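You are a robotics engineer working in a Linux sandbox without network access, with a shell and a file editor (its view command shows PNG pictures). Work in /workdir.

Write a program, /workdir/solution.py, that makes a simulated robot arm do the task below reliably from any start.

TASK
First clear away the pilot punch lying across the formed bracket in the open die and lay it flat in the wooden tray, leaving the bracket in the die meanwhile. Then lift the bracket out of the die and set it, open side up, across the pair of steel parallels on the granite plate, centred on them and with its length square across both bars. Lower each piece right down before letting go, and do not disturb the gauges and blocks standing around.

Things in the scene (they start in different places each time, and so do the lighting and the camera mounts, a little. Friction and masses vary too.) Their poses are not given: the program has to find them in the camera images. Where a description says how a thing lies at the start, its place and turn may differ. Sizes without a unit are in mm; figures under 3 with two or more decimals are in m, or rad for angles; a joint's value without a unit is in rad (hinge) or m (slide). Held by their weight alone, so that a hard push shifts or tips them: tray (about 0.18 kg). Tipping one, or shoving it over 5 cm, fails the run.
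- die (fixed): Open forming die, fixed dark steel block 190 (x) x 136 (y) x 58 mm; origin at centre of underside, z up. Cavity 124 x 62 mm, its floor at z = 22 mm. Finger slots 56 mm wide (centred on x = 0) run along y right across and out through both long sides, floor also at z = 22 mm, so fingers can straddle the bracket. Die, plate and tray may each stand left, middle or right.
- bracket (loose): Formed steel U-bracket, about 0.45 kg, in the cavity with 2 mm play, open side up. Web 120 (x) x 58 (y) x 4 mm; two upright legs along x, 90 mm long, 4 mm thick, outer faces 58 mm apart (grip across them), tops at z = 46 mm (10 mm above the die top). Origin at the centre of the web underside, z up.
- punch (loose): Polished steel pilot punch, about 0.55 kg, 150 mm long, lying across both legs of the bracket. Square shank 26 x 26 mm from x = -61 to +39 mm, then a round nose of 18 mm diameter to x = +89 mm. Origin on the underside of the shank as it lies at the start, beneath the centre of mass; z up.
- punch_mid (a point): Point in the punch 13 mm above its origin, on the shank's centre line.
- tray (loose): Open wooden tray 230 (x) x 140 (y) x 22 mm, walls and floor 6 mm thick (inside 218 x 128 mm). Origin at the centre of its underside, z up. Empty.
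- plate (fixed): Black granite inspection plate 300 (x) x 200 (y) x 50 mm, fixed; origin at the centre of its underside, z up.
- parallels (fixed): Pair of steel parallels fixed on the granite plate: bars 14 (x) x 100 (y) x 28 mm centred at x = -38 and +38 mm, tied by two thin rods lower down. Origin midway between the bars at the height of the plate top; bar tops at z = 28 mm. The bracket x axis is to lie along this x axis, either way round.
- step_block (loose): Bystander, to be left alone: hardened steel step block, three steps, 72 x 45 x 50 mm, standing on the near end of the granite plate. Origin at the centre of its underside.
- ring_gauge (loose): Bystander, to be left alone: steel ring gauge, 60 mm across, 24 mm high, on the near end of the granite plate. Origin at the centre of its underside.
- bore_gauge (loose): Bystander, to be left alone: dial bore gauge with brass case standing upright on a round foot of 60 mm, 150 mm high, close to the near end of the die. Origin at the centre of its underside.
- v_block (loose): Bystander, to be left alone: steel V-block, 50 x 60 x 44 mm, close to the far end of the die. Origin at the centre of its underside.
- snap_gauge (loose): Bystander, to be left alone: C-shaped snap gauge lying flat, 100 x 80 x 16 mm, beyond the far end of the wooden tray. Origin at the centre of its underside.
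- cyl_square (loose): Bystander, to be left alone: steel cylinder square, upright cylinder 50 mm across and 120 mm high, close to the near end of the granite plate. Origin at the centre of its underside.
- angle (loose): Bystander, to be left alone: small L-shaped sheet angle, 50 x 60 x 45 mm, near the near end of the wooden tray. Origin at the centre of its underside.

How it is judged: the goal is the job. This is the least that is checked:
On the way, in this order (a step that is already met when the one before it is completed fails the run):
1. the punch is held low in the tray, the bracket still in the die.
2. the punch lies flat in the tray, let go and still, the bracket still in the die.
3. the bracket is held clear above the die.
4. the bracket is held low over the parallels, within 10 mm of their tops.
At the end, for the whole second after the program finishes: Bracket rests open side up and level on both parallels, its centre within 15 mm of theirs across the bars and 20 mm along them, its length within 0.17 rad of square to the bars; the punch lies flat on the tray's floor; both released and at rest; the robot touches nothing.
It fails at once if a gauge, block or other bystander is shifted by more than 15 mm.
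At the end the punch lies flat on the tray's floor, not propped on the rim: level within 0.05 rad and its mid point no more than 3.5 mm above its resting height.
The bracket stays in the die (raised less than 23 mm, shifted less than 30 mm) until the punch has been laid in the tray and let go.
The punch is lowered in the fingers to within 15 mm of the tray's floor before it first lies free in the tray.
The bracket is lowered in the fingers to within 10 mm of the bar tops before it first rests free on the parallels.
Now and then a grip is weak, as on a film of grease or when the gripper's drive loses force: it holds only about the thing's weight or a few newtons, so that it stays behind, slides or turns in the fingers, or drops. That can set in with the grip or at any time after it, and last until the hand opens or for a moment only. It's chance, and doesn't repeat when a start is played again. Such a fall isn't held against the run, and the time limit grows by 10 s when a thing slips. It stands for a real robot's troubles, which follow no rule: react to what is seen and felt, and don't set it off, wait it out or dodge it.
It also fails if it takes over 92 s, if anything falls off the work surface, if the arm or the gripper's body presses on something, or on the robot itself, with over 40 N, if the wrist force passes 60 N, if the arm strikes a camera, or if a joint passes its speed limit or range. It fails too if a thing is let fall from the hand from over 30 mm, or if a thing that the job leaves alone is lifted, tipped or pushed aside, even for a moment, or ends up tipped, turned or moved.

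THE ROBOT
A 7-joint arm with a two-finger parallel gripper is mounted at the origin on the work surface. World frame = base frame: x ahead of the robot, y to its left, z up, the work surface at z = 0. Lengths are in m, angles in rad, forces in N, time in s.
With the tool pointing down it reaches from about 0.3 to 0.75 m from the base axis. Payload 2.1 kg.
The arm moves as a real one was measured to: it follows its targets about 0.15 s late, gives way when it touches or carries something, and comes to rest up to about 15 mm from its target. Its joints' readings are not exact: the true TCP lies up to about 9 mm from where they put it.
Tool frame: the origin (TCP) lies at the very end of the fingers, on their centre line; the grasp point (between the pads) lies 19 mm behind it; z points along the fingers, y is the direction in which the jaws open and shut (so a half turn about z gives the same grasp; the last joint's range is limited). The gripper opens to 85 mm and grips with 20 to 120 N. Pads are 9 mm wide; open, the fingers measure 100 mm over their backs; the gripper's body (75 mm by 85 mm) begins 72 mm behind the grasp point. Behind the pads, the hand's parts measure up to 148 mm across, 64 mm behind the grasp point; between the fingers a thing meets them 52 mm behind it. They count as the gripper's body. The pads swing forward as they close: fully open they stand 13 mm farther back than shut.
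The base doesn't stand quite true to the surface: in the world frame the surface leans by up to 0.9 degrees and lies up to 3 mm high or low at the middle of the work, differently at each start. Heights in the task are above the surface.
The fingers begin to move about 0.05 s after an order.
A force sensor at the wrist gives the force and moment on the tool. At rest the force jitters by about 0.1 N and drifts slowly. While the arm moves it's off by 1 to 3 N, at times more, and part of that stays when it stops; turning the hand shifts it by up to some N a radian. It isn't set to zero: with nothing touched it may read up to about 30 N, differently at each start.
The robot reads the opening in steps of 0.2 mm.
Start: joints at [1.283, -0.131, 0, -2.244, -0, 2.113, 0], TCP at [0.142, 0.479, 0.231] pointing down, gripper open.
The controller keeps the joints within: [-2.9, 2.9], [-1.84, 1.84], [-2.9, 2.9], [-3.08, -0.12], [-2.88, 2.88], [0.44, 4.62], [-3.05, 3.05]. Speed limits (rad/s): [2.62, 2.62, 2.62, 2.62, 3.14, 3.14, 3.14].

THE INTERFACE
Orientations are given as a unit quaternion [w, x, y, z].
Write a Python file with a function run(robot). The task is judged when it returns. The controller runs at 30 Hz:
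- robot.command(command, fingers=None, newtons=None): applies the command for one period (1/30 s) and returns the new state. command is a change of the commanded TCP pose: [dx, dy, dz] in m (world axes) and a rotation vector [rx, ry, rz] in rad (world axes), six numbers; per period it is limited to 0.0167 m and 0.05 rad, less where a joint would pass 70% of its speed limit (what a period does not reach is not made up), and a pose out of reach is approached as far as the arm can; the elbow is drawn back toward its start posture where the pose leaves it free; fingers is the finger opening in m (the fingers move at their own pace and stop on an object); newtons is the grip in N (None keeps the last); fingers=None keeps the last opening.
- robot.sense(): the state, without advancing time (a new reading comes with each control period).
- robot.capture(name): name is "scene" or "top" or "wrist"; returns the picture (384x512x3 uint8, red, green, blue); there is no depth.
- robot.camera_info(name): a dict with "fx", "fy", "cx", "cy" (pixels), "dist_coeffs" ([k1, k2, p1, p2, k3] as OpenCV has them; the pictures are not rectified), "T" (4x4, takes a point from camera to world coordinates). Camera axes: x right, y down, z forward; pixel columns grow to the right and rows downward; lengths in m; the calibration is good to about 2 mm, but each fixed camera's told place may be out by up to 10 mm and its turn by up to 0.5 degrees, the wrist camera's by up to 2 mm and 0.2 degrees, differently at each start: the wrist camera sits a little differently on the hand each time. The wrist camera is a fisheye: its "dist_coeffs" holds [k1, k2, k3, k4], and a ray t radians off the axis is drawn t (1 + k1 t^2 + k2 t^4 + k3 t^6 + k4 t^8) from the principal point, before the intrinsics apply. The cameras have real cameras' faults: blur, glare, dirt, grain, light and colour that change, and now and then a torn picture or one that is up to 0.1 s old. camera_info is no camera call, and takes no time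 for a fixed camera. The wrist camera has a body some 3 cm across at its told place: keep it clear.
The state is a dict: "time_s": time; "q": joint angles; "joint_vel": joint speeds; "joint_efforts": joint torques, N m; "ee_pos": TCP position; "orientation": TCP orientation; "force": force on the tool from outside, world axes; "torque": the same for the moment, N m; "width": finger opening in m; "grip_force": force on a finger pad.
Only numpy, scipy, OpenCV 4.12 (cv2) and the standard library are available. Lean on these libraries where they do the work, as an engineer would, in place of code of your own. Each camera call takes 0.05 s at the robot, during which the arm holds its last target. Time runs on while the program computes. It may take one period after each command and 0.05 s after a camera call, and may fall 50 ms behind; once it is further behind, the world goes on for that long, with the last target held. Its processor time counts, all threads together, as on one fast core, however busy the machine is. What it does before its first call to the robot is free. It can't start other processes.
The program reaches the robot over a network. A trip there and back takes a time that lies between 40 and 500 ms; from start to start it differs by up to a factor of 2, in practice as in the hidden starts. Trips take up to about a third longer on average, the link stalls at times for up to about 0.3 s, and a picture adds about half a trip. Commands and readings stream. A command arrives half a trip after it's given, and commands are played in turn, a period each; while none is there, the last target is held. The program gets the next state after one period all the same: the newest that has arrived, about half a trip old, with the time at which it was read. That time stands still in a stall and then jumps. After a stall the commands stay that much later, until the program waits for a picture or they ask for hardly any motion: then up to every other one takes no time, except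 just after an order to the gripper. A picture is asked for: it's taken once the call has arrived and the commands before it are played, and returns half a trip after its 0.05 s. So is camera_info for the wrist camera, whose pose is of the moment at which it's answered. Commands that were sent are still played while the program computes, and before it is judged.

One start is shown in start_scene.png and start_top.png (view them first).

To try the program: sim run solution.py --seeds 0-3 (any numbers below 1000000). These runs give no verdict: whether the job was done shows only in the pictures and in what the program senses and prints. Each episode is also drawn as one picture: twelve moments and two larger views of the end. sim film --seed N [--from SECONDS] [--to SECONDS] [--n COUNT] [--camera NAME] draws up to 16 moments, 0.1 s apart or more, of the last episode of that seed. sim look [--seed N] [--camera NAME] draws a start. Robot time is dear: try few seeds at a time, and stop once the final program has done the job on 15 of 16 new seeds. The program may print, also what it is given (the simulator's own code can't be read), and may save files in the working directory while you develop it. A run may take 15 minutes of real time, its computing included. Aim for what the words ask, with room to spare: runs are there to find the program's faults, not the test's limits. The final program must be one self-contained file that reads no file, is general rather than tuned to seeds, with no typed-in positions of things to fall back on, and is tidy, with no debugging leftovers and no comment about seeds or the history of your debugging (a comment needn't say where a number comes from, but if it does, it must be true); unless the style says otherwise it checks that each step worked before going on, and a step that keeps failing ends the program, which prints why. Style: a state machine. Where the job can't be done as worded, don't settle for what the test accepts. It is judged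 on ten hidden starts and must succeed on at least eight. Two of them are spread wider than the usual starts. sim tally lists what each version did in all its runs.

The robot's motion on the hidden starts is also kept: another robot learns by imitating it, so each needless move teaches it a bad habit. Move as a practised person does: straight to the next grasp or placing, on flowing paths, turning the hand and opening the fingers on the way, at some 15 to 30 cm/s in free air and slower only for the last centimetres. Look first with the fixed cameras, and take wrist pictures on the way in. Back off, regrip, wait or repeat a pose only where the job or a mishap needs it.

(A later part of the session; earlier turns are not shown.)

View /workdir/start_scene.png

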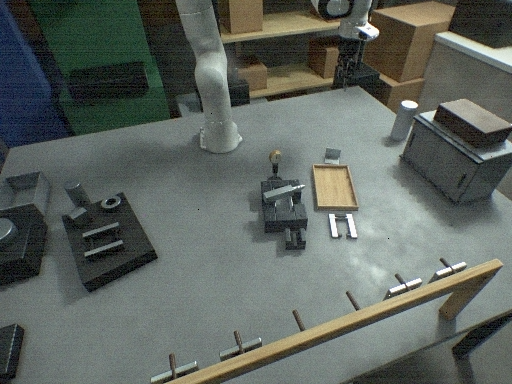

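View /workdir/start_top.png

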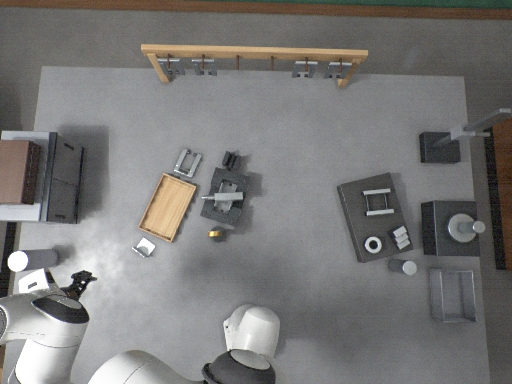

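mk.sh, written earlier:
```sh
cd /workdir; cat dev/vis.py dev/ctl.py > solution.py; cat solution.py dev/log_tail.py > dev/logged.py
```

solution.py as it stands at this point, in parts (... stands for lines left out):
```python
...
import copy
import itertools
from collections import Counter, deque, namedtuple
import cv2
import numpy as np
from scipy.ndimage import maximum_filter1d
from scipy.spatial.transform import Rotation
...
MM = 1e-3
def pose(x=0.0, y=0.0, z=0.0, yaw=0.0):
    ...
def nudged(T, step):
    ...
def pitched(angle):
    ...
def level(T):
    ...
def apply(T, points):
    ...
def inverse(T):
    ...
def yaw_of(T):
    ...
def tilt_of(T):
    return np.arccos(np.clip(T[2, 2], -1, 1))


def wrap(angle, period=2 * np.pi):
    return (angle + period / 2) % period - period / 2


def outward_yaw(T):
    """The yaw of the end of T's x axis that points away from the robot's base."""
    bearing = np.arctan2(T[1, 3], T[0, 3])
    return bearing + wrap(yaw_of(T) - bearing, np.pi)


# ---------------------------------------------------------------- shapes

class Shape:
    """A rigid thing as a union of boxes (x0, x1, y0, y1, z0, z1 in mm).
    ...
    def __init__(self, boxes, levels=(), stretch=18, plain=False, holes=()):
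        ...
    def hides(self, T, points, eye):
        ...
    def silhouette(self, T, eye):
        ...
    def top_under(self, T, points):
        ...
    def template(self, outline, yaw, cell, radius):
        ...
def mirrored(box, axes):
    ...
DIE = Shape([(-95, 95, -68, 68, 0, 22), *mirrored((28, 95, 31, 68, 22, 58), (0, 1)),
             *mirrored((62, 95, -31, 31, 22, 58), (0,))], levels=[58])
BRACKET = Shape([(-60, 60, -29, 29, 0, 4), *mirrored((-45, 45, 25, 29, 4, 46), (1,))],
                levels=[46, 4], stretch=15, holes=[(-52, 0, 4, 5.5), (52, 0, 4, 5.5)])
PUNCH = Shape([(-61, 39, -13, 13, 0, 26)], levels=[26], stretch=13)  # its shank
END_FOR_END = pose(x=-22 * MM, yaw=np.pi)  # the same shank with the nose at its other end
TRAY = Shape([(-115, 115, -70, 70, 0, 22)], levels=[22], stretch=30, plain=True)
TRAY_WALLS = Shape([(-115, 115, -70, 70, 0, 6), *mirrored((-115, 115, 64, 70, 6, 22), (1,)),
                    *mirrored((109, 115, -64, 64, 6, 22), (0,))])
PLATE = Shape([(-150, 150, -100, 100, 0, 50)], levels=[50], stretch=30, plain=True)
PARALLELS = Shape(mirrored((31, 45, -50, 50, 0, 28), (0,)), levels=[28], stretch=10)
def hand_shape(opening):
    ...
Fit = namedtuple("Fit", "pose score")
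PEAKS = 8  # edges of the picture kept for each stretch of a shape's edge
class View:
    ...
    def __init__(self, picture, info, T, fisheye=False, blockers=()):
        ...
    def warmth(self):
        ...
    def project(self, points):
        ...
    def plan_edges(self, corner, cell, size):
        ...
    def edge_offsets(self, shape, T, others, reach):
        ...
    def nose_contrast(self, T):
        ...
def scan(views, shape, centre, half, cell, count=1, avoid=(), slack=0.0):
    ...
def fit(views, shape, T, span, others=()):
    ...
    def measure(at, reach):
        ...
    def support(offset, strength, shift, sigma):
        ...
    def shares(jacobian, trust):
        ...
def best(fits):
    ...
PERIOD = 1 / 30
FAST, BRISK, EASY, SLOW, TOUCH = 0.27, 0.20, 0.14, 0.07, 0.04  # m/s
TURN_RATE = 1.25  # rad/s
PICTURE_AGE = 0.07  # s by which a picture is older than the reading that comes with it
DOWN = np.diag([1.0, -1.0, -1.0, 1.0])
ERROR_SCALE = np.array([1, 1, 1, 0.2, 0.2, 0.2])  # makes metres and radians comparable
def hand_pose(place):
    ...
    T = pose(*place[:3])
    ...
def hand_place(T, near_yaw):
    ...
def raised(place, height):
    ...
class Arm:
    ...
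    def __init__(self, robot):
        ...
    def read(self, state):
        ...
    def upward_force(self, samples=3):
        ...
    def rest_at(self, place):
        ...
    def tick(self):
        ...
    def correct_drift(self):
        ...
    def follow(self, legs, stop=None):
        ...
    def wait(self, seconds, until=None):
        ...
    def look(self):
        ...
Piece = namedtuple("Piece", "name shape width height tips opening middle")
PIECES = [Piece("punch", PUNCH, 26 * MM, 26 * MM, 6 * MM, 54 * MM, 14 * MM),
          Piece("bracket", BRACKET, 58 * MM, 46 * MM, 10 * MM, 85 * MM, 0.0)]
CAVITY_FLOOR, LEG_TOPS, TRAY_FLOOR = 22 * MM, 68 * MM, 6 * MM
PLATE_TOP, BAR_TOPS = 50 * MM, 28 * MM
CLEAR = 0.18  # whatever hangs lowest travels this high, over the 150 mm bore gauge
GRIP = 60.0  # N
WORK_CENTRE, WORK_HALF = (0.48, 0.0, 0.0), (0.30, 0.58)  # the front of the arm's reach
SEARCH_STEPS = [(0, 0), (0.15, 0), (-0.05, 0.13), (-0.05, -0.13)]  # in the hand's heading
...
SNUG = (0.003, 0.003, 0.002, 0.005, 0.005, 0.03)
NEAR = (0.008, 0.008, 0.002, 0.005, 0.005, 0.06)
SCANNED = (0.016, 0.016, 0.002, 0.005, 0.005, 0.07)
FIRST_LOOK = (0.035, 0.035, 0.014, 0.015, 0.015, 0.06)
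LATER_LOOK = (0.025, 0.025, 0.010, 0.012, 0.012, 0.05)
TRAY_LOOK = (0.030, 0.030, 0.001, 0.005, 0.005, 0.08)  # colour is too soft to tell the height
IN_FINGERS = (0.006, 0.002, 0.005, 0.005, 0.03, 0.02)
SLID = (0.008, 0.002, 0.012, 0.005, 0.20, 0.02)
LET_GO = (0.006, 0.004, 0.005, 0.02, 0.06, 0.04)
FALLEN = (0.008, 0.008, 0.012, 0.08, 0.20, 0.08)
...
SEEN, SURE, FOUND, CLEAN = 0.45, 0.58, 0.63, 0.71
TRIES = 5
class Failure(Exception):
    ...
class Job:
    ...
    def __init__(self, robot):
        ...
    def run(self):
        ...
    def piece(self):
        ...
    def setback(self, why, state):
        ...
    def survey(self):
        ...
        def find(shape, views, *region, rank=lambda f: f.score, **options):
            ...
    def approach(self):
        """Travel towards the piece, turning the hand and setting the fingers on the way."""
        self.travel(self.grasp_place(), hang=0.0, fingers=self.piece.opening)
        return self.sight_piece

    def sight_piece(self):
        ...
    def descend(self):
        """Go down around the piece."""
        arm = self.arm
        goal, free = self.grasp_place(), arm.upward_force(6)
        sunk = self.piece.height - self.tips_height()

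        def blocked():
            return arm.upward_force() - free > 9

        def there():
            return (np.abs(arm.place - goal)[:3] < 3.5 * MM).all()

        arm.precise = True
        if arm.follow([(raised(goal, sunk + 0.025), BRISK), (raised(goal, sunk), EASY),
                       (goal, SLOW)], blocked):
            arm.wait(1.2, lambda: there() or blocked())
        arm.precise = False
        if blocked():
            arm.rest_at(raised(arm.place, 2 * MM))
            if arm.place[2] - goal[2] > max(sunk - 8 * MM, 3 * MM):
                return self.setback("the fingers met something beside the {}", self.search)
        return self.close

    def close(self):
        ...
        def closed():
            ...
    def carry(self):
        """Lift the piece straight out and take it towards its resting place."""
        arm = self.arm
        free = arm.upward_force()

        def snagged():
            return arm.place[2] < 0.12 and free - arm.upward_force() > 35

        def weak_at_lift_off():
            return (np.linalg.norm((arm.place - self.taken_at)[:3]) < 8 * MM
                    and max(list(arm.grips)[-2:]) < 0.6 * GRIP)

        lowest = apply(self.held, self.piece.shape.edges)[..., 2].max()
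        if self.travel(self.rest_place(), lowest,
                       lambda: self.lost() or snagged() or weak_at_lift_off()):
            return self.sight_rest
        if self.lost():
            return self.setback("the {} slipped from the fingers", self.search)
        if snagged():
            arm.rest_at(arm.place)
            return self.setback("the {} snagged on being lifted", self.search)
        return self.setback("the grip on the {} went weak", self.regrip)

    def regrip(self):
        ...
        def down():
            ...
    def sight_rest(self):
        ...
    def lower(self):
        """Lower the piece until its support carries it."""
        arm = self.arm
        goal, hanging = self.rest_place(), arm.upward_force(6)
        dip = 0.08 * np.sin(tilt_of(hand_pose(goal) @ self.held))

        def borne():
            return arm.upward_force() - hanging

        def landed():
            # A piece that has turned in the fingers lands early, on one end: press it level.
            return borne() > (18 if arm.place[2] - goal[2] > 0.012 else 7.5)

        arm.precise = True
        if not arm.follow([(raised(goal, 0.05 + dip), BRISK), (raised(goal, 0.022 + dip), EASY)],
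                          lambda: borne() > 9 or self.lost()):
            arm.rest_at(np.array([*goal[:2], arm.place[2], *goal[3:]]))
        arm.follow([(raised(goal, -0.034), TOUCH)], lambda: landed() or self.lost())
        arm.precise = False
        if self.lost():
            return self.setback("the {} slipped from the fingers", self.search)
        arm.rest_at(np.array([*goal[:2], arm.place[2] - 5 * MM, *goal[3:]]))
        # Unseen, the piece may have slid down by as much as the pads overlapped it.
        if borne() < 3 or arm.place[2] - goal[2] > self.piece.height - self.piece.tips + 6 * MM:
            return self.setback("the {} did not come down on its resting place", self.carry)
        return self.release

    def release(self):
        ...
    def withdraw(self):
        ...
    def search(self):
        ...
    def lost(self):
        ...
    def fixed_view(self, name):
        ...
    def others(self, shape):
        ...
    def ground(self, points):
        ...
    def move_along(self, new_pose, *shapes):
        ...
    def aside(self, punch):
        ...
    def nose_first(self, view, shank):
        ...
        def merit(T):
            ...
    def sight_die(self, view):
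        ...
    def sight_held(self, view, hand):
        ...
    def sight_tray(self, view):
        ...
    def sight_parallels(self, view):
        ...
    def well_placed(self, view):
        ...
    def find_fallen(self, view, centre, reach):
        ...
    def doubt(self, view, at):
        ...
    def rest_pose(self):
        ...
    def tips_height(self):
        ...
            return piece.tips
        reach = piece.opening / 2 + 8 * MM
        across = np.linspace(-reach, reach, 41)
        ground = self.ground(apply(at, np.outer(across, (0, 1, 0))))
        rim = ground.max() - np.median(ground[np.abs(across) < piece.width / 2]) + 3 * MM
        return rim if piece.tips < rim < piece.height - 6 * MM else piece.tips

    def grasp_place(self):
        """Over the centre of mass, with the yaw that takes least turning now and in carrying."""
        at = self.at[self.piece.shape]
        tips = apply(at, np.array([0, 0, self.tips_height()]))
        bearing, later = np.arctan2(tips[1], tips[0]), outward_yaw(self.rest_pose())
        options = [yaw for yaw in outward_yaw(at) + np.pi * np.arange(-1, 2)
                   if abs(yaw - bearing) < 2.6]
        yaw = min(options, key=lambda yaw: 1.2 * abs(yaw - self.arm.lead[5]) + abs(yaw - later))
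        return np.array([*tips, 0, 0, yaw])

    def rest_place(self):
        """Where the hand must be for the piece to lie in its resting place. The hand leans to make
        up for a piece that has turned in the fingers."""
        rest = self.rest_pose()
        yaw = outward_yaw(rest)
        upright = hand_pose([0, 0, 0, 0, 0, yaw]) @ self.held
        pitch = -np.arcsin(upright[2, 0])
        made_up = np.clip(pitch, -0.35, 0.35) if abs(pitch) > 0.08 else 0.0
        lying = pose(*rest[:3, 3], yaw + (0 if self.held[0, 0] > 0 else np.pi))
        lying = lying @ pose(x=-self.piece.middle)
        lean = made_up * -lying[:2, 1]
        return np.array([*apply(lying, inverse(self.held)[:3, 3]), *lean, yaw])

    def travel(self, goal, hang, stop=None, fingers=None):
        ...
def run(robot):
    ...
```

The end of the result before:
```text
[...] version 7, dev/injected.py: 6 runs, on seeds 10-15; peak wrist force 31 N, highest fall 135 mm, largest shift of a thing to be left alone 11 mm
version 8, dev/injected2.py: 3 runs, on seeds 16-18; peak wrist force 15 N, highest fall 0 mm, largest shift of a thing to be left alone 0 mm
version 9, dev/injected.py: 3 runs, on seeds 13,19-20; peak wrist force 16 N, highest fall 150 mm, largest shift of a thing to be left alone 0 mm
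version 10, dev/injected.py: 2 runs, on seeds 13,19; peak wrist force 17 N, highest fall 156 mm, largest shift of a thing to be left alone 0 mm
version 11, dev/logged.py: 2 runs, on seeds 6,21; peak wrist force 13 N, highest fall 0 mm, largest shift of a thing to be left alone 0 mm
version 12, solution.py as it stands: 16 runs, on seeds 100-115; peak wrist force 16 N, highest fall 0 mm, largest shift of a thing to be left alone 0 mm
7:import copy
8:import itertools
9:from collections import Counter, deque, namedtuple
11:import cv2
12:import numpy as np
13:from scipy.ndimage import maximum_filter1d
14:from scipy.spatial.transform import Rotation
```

```bash
cd /workdir && sim film --seed 113 --from 2.5 --to 10 --n 16 --camera scene
```

```text
picture: /workdir/pics/part_0_113.png
```

View /workdir/pics/part_0_113.png

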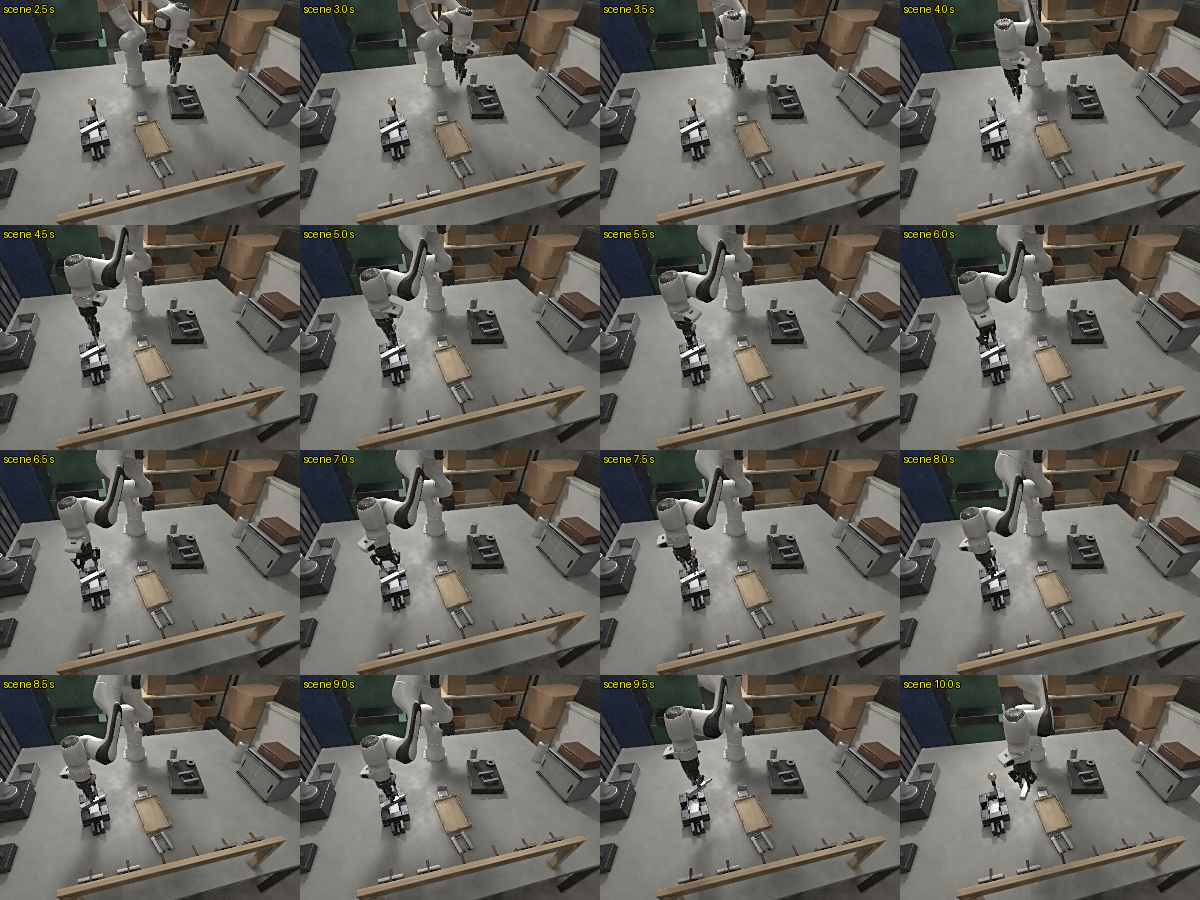

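```bash
cd /workdir && python3 - <<'E'
def edit(p, pairs):
    s=open(p).read()
    for a,b in pairs:
        assert s.count(a)==1,a
        s=s.replace(a,b)
    open(p,'w').write(s)
edit('dev/vis.py',[('''def outward_yaw(T):
    """The yaw of the end of T's x axis that points away from the robot's base."""
    bearing = np.arctan2(T[1, 3], T[0, 3])
    return bearing + wrap(yaw_of(T) - bearing, np.pi)
''','''def bearing_of(T):
    return np.arctan2(T[1, 3], T[0, 3])


def yaw_along(T, heading):
    """The yaw of that end of T's x axis which is nearer to the heading."""
    return heading + wrap(yaw_of(T) - heading, np.pi)


def outward_yaw(T):
    """The yaw of the end of T's x axis that points away from the robot's base."""
    return yaw_along(T, bearing_of(T))
''')])
edit('dev/ctl.py',[
("self.travel(self.grasp_place(), hang","self.travel(self.grasp_place(self.grasp_heading()), hang"),
("goal, free = self.grasp_place(), ","goal, free = self.grasp_place(arm.lead[5]), "),
("if self.travel(self.rest_place(), lowest,","if self.travel(self.rest_place(outward_yaw(self.rest_pose())), lowest,"),
("goal, hanging = self.rest_place(), ","goal, hanging = self.rest_place(arm.lead[5]), "),
('''    def grasp_place(self):
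        """Over the centre of mass, with the yaw that takes least turning now and in carrying."""
        at = self.at[self.piece.shape]
        tips = apply(at, np.array([0, 0, self.tips_height()]))
        bearing, later = np.arctan2(tips[1], tips[0]), outward_yaw(self.rest_pose())
        options = [yaw for yaw in outward_yaw(at) + np.pi * np.arange(-1, 2)
                   if abs(yaw - bearing) < 2.6]
        yaw = min(options, key=lambda yaw: 1.2 * abs(yaw - self.arm.lead[5]) + abs(yaw - later))
        return np.array([*tips, 0, 0, yaw])

    def rest_place(self):
''','''    def grasp_heading(self):
        """The yaw, within the last joint's range, that takes least turning now and in carrying."""
        at, later = self.at[self.piece.shape], outward_yaw(self.rest_pose())
        options = [yaw for yaw in outward_yaw(at) + np.pi * np.arange(-1, 2)
                   if abs(yaw - bearing_of(at)) < 2.6]
        return min(options, key=lambda yaw: 1.2 * abs(yaw - self.arm.lead[5]) + abs(yaw - later))

    def grasp_place(self, heading):
        """Where the hand must be to take the piece over its centre of mass."""
        at = self.at[self.piece.shape]
        tips = apply(at, np.array([0, 0, self.tips_height()]))
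        return np.array([*tips, 0, 0, yaw_along(at, heading)])

    def rest_place(self, heading):
'''),
("        yaw = outward_yaw(rest)\n","        yaw = yaw_along(rest, heading)\n"),
])
E
sh dev/mk.sh; awk 'length>100' solution.py; grep -n "grasp_place\|rest_place" solution.py; sim run solution.py --seeds 113 && sim film --seed 113 --from 2.5 --to 10 --n 16 --camera scene
```

```text
622:        self.travel(self.grasp_place(self.grasp_heading()), hang=0.0, fingers=self.piece.opening)
645:        goal, free = self.grasp_place(arm.lead[5]), arm.upward_force(6)
699:        if self.travel(self.rest_place(outward_yaw(self.rest_pose())), lowest,
737:        goal, hanging = self.rest_place(arm.lead[5]), arm.upward_force(6)
955:    def grasp_place(self, heading):
961:    def rest_place(self, heading):
seed 113: ran (22.05 s, 0.55 s of it while the program computed)
  peaks (forces smoothed over 0.04 s; joint_speed as a share of its limit): {'wrist_N': 10.7, 'joint_speed': 0.51}
  printed:
    Done: the punch is in the tray and the bracket on the parallels.
seed 113 drawn, picture: /workdir/pics/film_67_113.png
1 run
picture: /workdir/pics/part_1_113.png
```

View /workdir/pics/part_1_113.png

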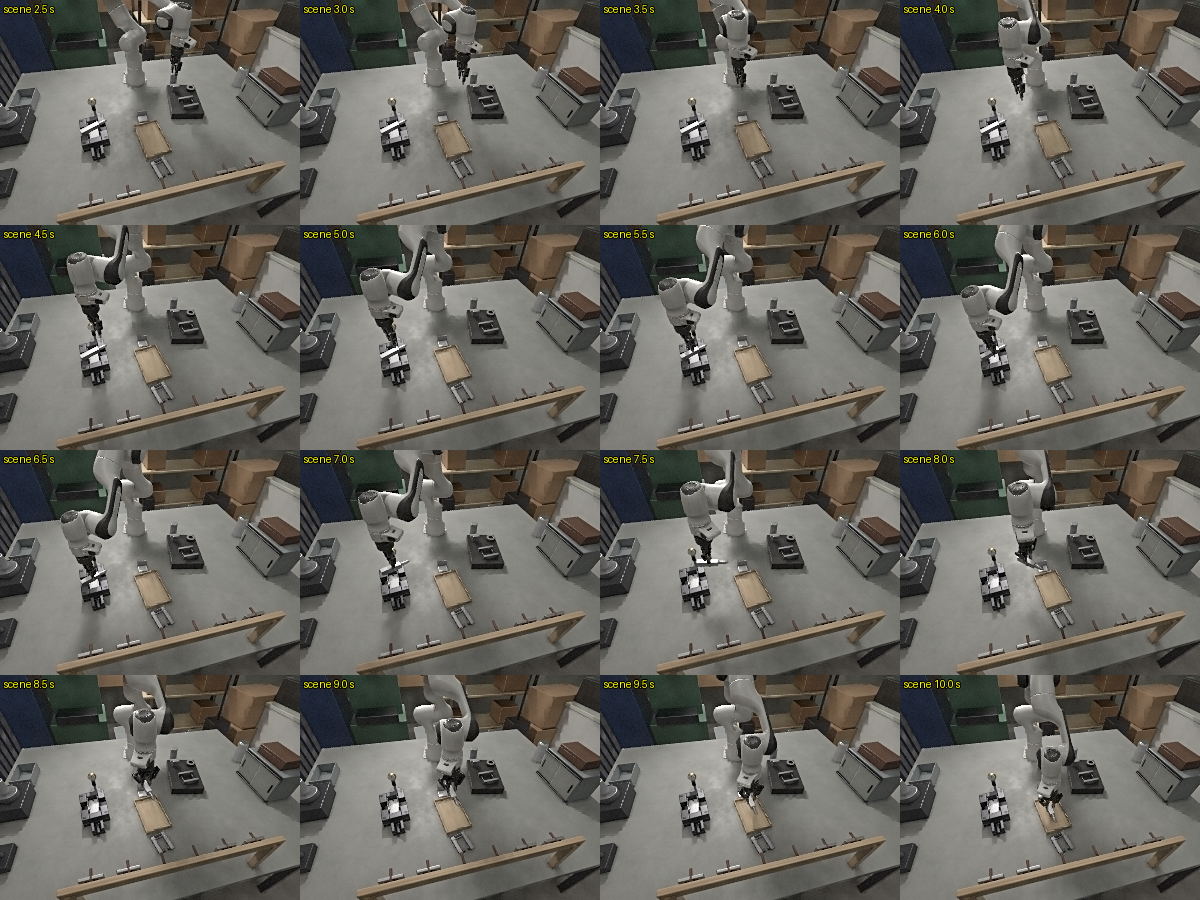

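```bash
cd /workdir && sim run solution.py --seeds 200-207
```

```text
seed 200: ran (20.22 s, 0.49 s of it while the program computed)
  peaks (forces smoothed over 0.04 s; joint_speed as a share of its limit): {'wrist_N': 11.2, 'joint_speed': 0.27}
  printed:
    Done: the punch is in the tray and the bracket on the parallels.
seed 201: ran (21.49 s, 0.51 s of it while the program computed)
  peaks (forces smoothed over 0.04 s; joint_speed as a share of its limit): {'wrist_N': 11.73, 'joint_speed': 0.55}
  printed:
    Done: the punch is in the tray and the bracket on the parallels.
seed 202: ran (22.41 s, 0.5 s of it while the program computed)
  peaks (forces smoothed over 0.04 s; joint_speed as a share of its limit): {'wrist_N': 12.28, 'joint_speed': 0.43}
  printed:
    Done: the punch is in the tray and the bracket on the parallels.
seed 203: ran (21.65 s, 0.53 s of it while the program computed)
  peaks (forces smoothed over 0.04 s; joint_speed as a share of its limit): {'wrist_N': 12.95, 'joint_speed': 0.5}
  printed:
    Done: the punch is in the tray and the bracket on the parallels.
seed 204: ran (25.02 s, 0.53 s of it while the program computed)
  peaks (forces smoothed over 0.04 s; joint_speed as a share of its limit): {'wrist_N': 12.33, 'joint_speed': 0.45}
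  printed:
    Done: the punch is in the tray and the bracket on the parallels.
seed 205: ran (20.12 s, 0.52 s of it while the program computed)
  peaks (forces smoothed over 0.04 s; joint_speed as a share of its limit): {'wrist_N': 13.76, 'joint_speed': 0.32}
  printed:
    Done: the punch is in the tray and the bracket on the parallels.
seed 206: ran (22.52 s, 0.57 s of it while the program computed)
  peaks (forces smoothed over 0.04 s; joint_speed as a share of its limit): {'wrist_N': 10.88, 'joint_speed': 0.31}
  printed:
    Done: the punch is in the tray and the bracket on the parallels.
seed 207: ran (19.64 s, 0.57 s of it while the program computed)
  peaks (forces smoothed over 0.04 s; joint_speed as a share of its limit): {'wrist_N': 10.37, 'joint_speed': 0.28}
  printed:
    Done: the punch is in the tray and the bracket on the parallels.
seed 200 drawn, picture: /workdir/pics/film_75_200.png
seed 201 drawn, picture: /workdir/pics/film_75_201.png
seed 202 drawn, picture: /workdir/pics/film_75_202.png
seed 203 drawn, picture: /workdir/pics/film_75_203.png
seed 204 drawn, picture: /workdir/pics/film_75_204.png
seed 205 drawn, picture: /workdir/pics/film_75_205.png
seed 206 drawn, picture: /workdir/pics/film_75_206.png
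seed 207 drawn, picture: /workdir/pics/film_75_207.png
8 run
```

```bash
cd /workdir && cat > dev/ends.py <<'E'
import sys,glob,cv2,numpy as np
t=[]
for s in sys.argv[1:]:
    im=cv2.imread(sorted(glob.glob(f'pics/film_*_{s}.png'))[-1])
    w=cv2.resize(im[845:945,250:350],(300,300),interpolation=cv2.INTER_CUBIC)
    top=im[760:1060,720:1070]
    c=np.hstack([w,top]); cv2.putText(c,s,(5,20),0,0.7,(0,255,255),2); t.append(c)
cv2.imwrite('pics/ends.png',np.vstack([np.hstack(t[i:i+2]) for i in range(0,len(t),2)]))
E
python3 dev/ends.py 200 201 202 203 204 205 206 207
```

View /workdir/pics/ends.png

View /workdir/pics/film_75_204.png

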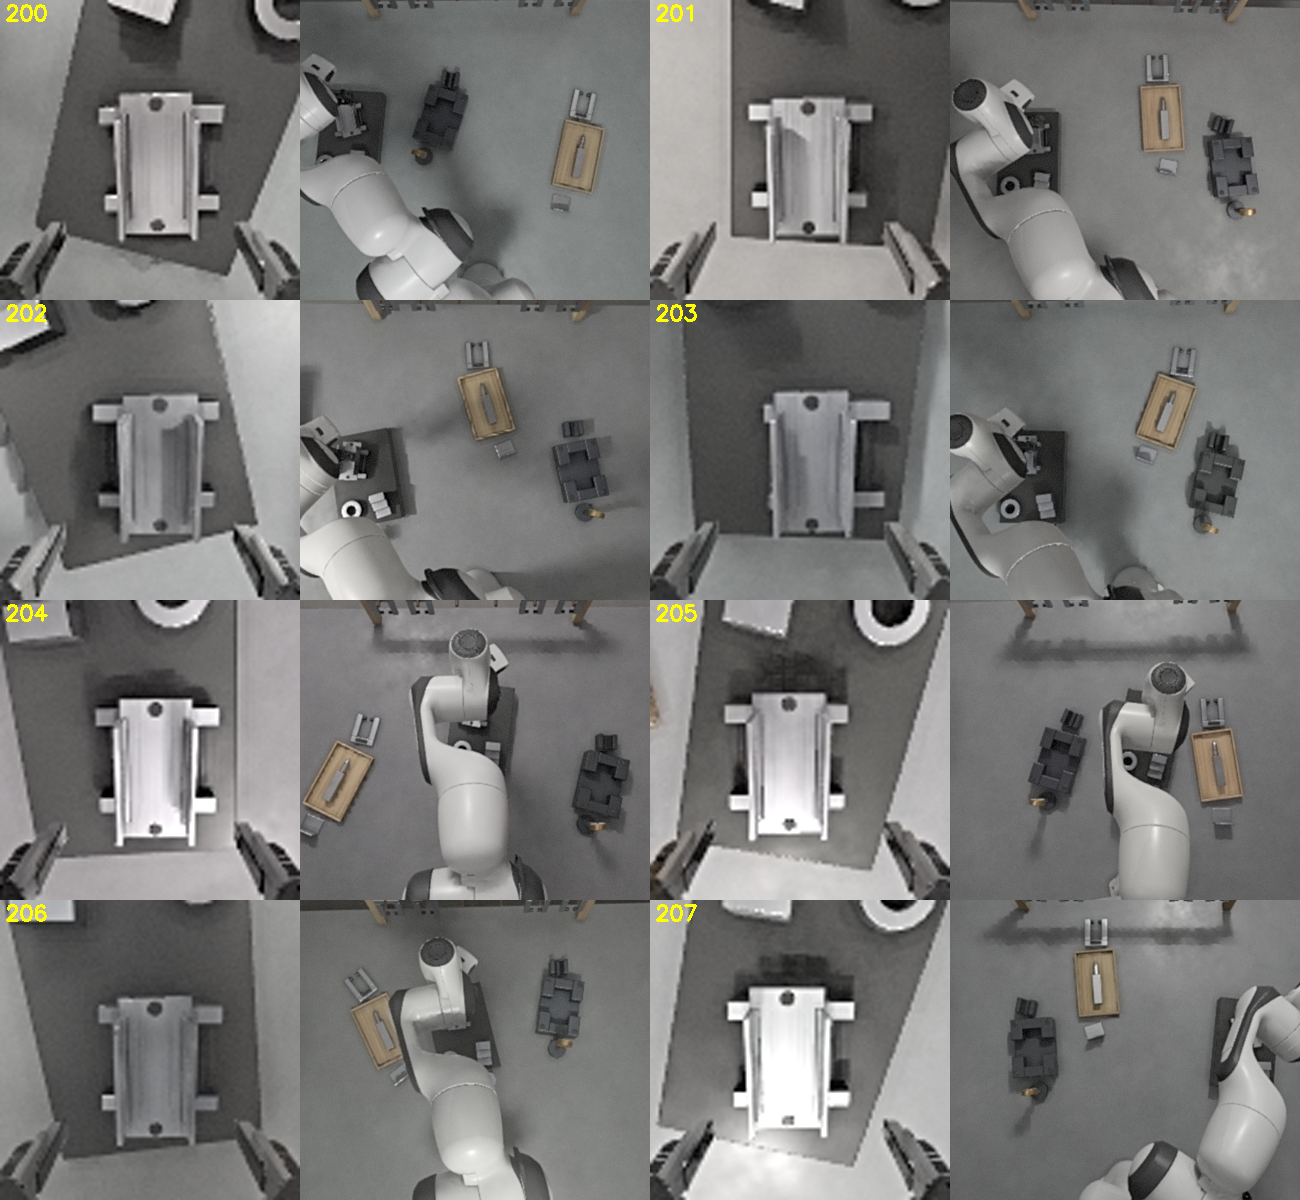

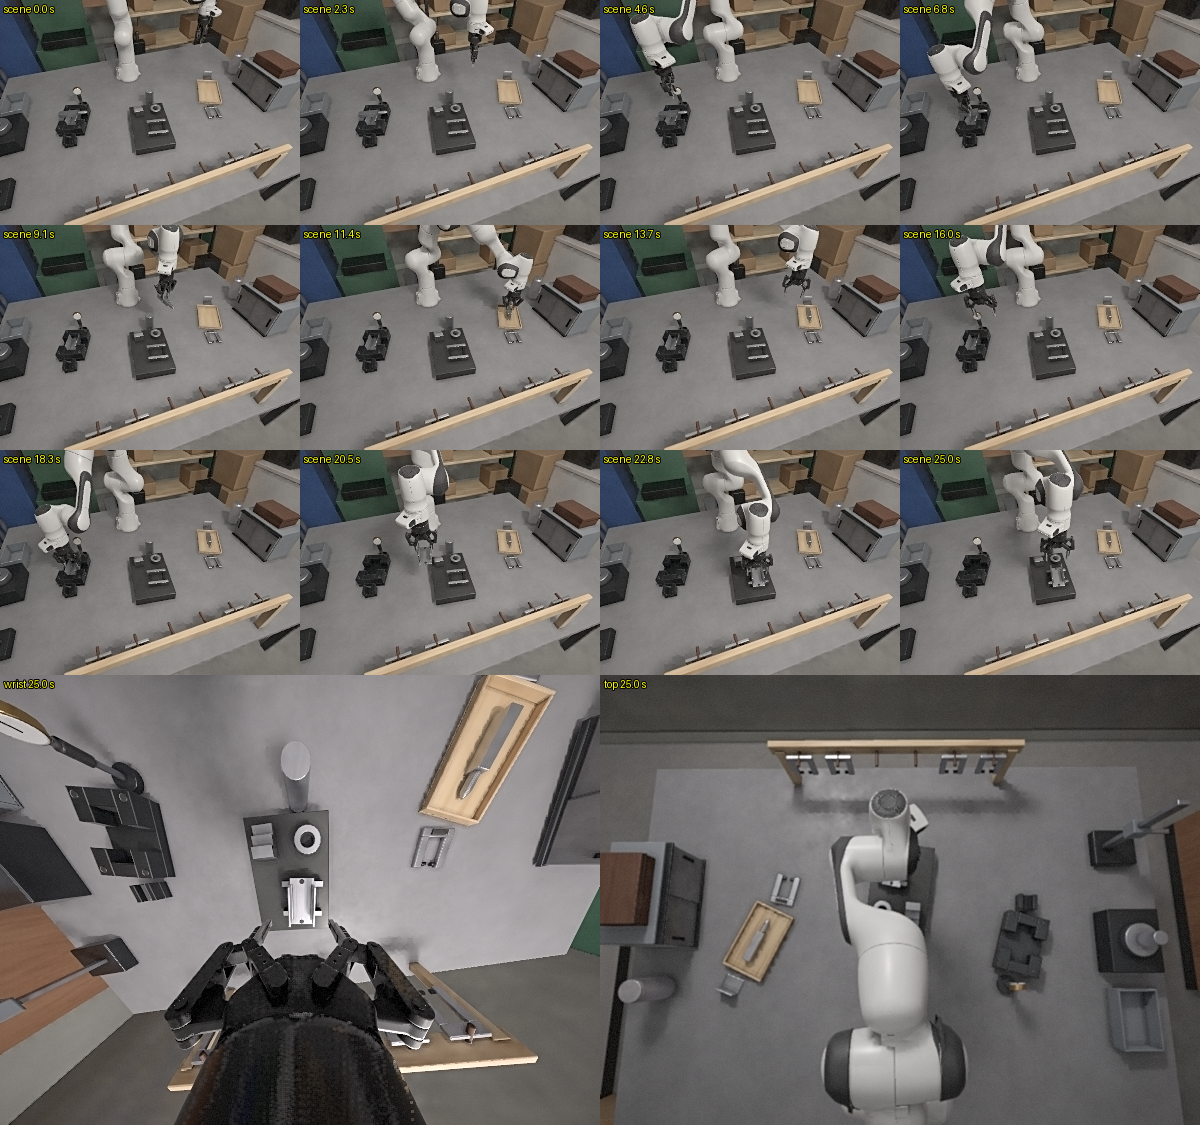

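```bash
cd /workdir && cat dev/log_tail.py dev/show.py; sim run dev/logged.py --seeds 203; ls -t logs 2>/dev/null | head -3; ls
```

```text


import pickle
_run=run
class Proxy:
    def __init__(s,r): s.r=r; s.log=[]; s.pics=[]; s.job=None; s.st=''; s.info={}; s.fits=[]
    def command(s,c,f=None,n=None):
        a=s.job.arm
        if 'inject' in globals(): c,f,n=inject(s,c,f,n)
        st=s.r.command(c,f,n); s.log.append((s.st,np.mean(a.window,axis=0),a.trim.copy(),st,f)); return st
    def sense(s): return s.r.sense()
    def camera_info(s,n): s.info[n]=s.r.camera_info(n); return s.info[n]
    def capture(s,n):
        s0=s.r.sense(); p=s.r.capture(n); s.pics.append((s.st,n,p,s0,s.r.sense(),dict((NAMES[k],v) for k,v in s.job.at.items()))); return p
NAMES={DIE:'die',BRACKET:'bracket',PUNCH:'punch',TRAY:'tray',PLATE:'plate',PARALLELS:'bars'}
_fit=fit
def run(robot):
    global fit
    p=Proxy(robot); j=p.job=Job(p); state=j.survey; line=[]
    def fit(views,shape,T,span,others=()):
        f=_fit(views,shape,T,span,others); p.fits.append((p.st,len(p.pics)-1,NAMES[shape],T,f.pose,f.score,views[0].T)); return f
    _ff=j.find_fallen
    def ff(v,*a):
        f=_ff(v,*a); p.fits.append(('search',len(p.pics)-1,NAMES[j.piece.shape],f.pose,f.pose,2+f.score,v.T)); print('      found %.2f'%f.score,f.pose[:3,3].round(3),'tilt %.2f'%tilt_of(f.pose)); return f
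    j.find_fallen=ff
    try:
        while state:
            p.st=state.__name__; n=len(p.fits); t=j.arm.state['time_s']; nm=p.st
            state=state(); ex=''
            if nm!='search' and not(j.fallen and nm=='sight_piece'):
              for _,_,k,T,F,sc,_ in p.fits[n:]:
                d=(F-T)[:3,3]*1e3
                ex+=' %s %.2f'%(k,sc)+('' if nm=='survey' else '[%.0f %.0f %.0f t%.2f]'%(*d,tilt_of(F)))
            if nm=='descend': ex+=' err %s'%((j.arm.place-j.arm.lead)*1e3).round(0); p0=j.arm.place.copy()
            if nm=='close': ex+=' moved %s F %s'%(((j.arm.place-p0)*1e3)[:3].round(0),(j.arm.state['force']-p.log[-25][3]['force']).round(0))
            if nm=='lower' and j.held is not None: ex+=' err %s'%((j.arm.place-j.rest_place())*1e3).round(0)
            if ex: print('%5.1f %s%s'%(t,nm,ex))
    except Failure as e: print('Stopped',e)
    finally:
        k='%05d'%(int(abs(p.info['top']['T'][0,3])*1e7)%100000); print('key',k)
        if not j.todo:
            p.st='end'; v,h=j.arm.look(); b=_fit([v],BRACKET,j.at[BRACKET],(.008,.008,.008,.02,.02,.05),[(PARALLELS,j.at[PARALLELS])]); r=_fit([v],PARALLELS,b.pose@pose(z=-.028),(.012,.012,.002,.005,.005,.08),[(BRACKET,b.pose)])
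            l=inverse(r.pose)@b.pose; print('END off',(l[:3,3]*1e3).round(1),'yaw %.3f'%wrap(yaw_of(l),np.pi),'%.2f %.2f'%(b.score,r.score))
        pickle.dump(dict(log=p.log,pics=p.pics,info=p.info,fits=p.fits,mount=j.arm.camera_mount,top_error=j.top_error),open('/workdir/data/r%s.pkl'%k,'wb'))
import sys; sys.path.insert(0,'.'); sys.path.insert(0,'dev')
from solution import *
import pickle
np.set_printoptions(precision=3,suppress=True,linewidth=200)
SH={'die':DIE,'bracket':BRACKET,'punch':PUNCH,'tray':TRAY,'plate':PLATE,'bars':PARALLELS}
def load(k): return pickle.load(open(f'data/r{k}.pkl','rb'))
def place(s,y=0):
    T=pose(*s['ee_pos']); T[:3,:3]=Rotation.from_quat(s['orientation'],scalar_first=True).as_matrix(); return hand_place(T,y)
def draw(v,items,sc=2):
    im=cv2.resize(v.picture,None,fx=sc,fy=sc,interpolation=cv2.INTER_CUBIC)
    for sh,T in items:
        pts=apply(T,sh.edges).reshape(-1,3); ok=~sh.hides(T,pts,v.T[:3,3])
        if ok.any():
          for u in v.project(pts[ok][::2]): cv2.circle(im,tuple(np.round((u+.5)*sc-.5).astype(int).tolist()),1,(0,255,0) if sh in(PUNCH,BRACKET) else (255,0,0),-1)
    return im
def pics(keys,cols=4):
    ims=[]
    for k in keys:
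      d=load(k)
      for n,(st,cam,p,s0,s1,at) in enumerate(d['pics']):
        if cam!='wrist': continue
        fs=[f for f in d['fits'] if f[1]==n and np.linalg.norm(f[6][:3,3]-s1['ee_pos'])<.3]; bs={}
        for f in fs:
            if f[2] not in bs or f[5]>bs[f[2]][5]: bs[f[2]]=f
        v=View(p,d['info']['wrist'],fs[0][6] if fs else np.eye(4),True)
        im=draw(v,[(SH[a],f[4]) for a,f in bs.items()])[90:630,272:752].copy(); cv2.putText(im,f'{k} {st} {s1["time_s"]:.1f}',(5,20),0,.6,(255,255,0),2); ims.append(im)
    while len(ims)%cols: ims.append(ims[0]*0)
    cv2.imwrite('pics/a.png',np.vstack([np.hstack(ims[r:r+cols]) for r in range(0,len(ims),cols)])[:,:,::-1])
def log(k,t0,t1,n=2):
    L=load(k)['log']
    for i in range(1,len(L),n):
        st,ref,trim,s,f=L[i]
        if t0<=s['time_s']<=t1:
            p=place(s,ref[5]); o=L[i-1][3]; v=np.linalg.norm(s['ee_pos']-o['ee_pos'])/max(1e-3,s['time_s']-o['time_s'])
            print('%.2f %-8s'%(s['time_s'],st[:8]),p[:3],'v%.2f'%v,((p-ref)*1e3).round(0),(trim[:3]*1e3).round(0),s['force'].round(1),'w%.1f g%.0f'%(s['width']*1e3,s['grip_force']))
if __name__=='__main__':
    if sys.argv[1]=='p': pics(sys.argv[2:])
    else: log(sys.argv[2],float(sys.argv[3]),float(sys.argv[4]),int(sys.argv[5]) if len(sys.argv)>5 else 2)
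seed 203: stopped at 10.02 s: the program stopped with an error, or used up its computing time (10.02 s, 0.6 s of it while the program computed)
  peaks (forces smoothed over 0.04 s; joint_speed as a share of its limit): {'wrist_N': 9.74, 'joint_speed': 0.5}
  printed:
    Traceback (most recent call last):
      File "/workdir/dev/logged.py", line 1041, in run
        if nm=='lower' and j.held is not None: ex+=' err %s'%((j.arm.place-j.rest_place())*1e3).round(0)
                                                                           ~~~~~~~~~~~~^^
    TypeError: Job.rest_place() missing 1 required positional argument: 'heading'
      0.0 survey plate 0.74 tray 0.71 die 0.65 die 0.38 die 0.39 bars 0.87 bars 0.39 punch 0.69 punch 0.67 punch 0.59 punch 0.52 punch 0.52
      4.4 sight_piece die 0.79[4 -16 1 t0.00] punch 0.81[0 0 -0 t0.00]
      4.7 descend err [ 0.  0.  3. -3. 11.  1.]
      5.7 close moved [-1. -1. -2.] F [0. 0. 1.]
      8.2 sight_rest punch 0.91[-1 -1 -2 t0.01] tray 0.86[3 -7 1 t0.00]
    key 20826
seed 203 drawn, picture: /workdir/pics/film_76_203.png
1 run
data
dev
pics
solution.py
start_scene.png
start_top.png
```

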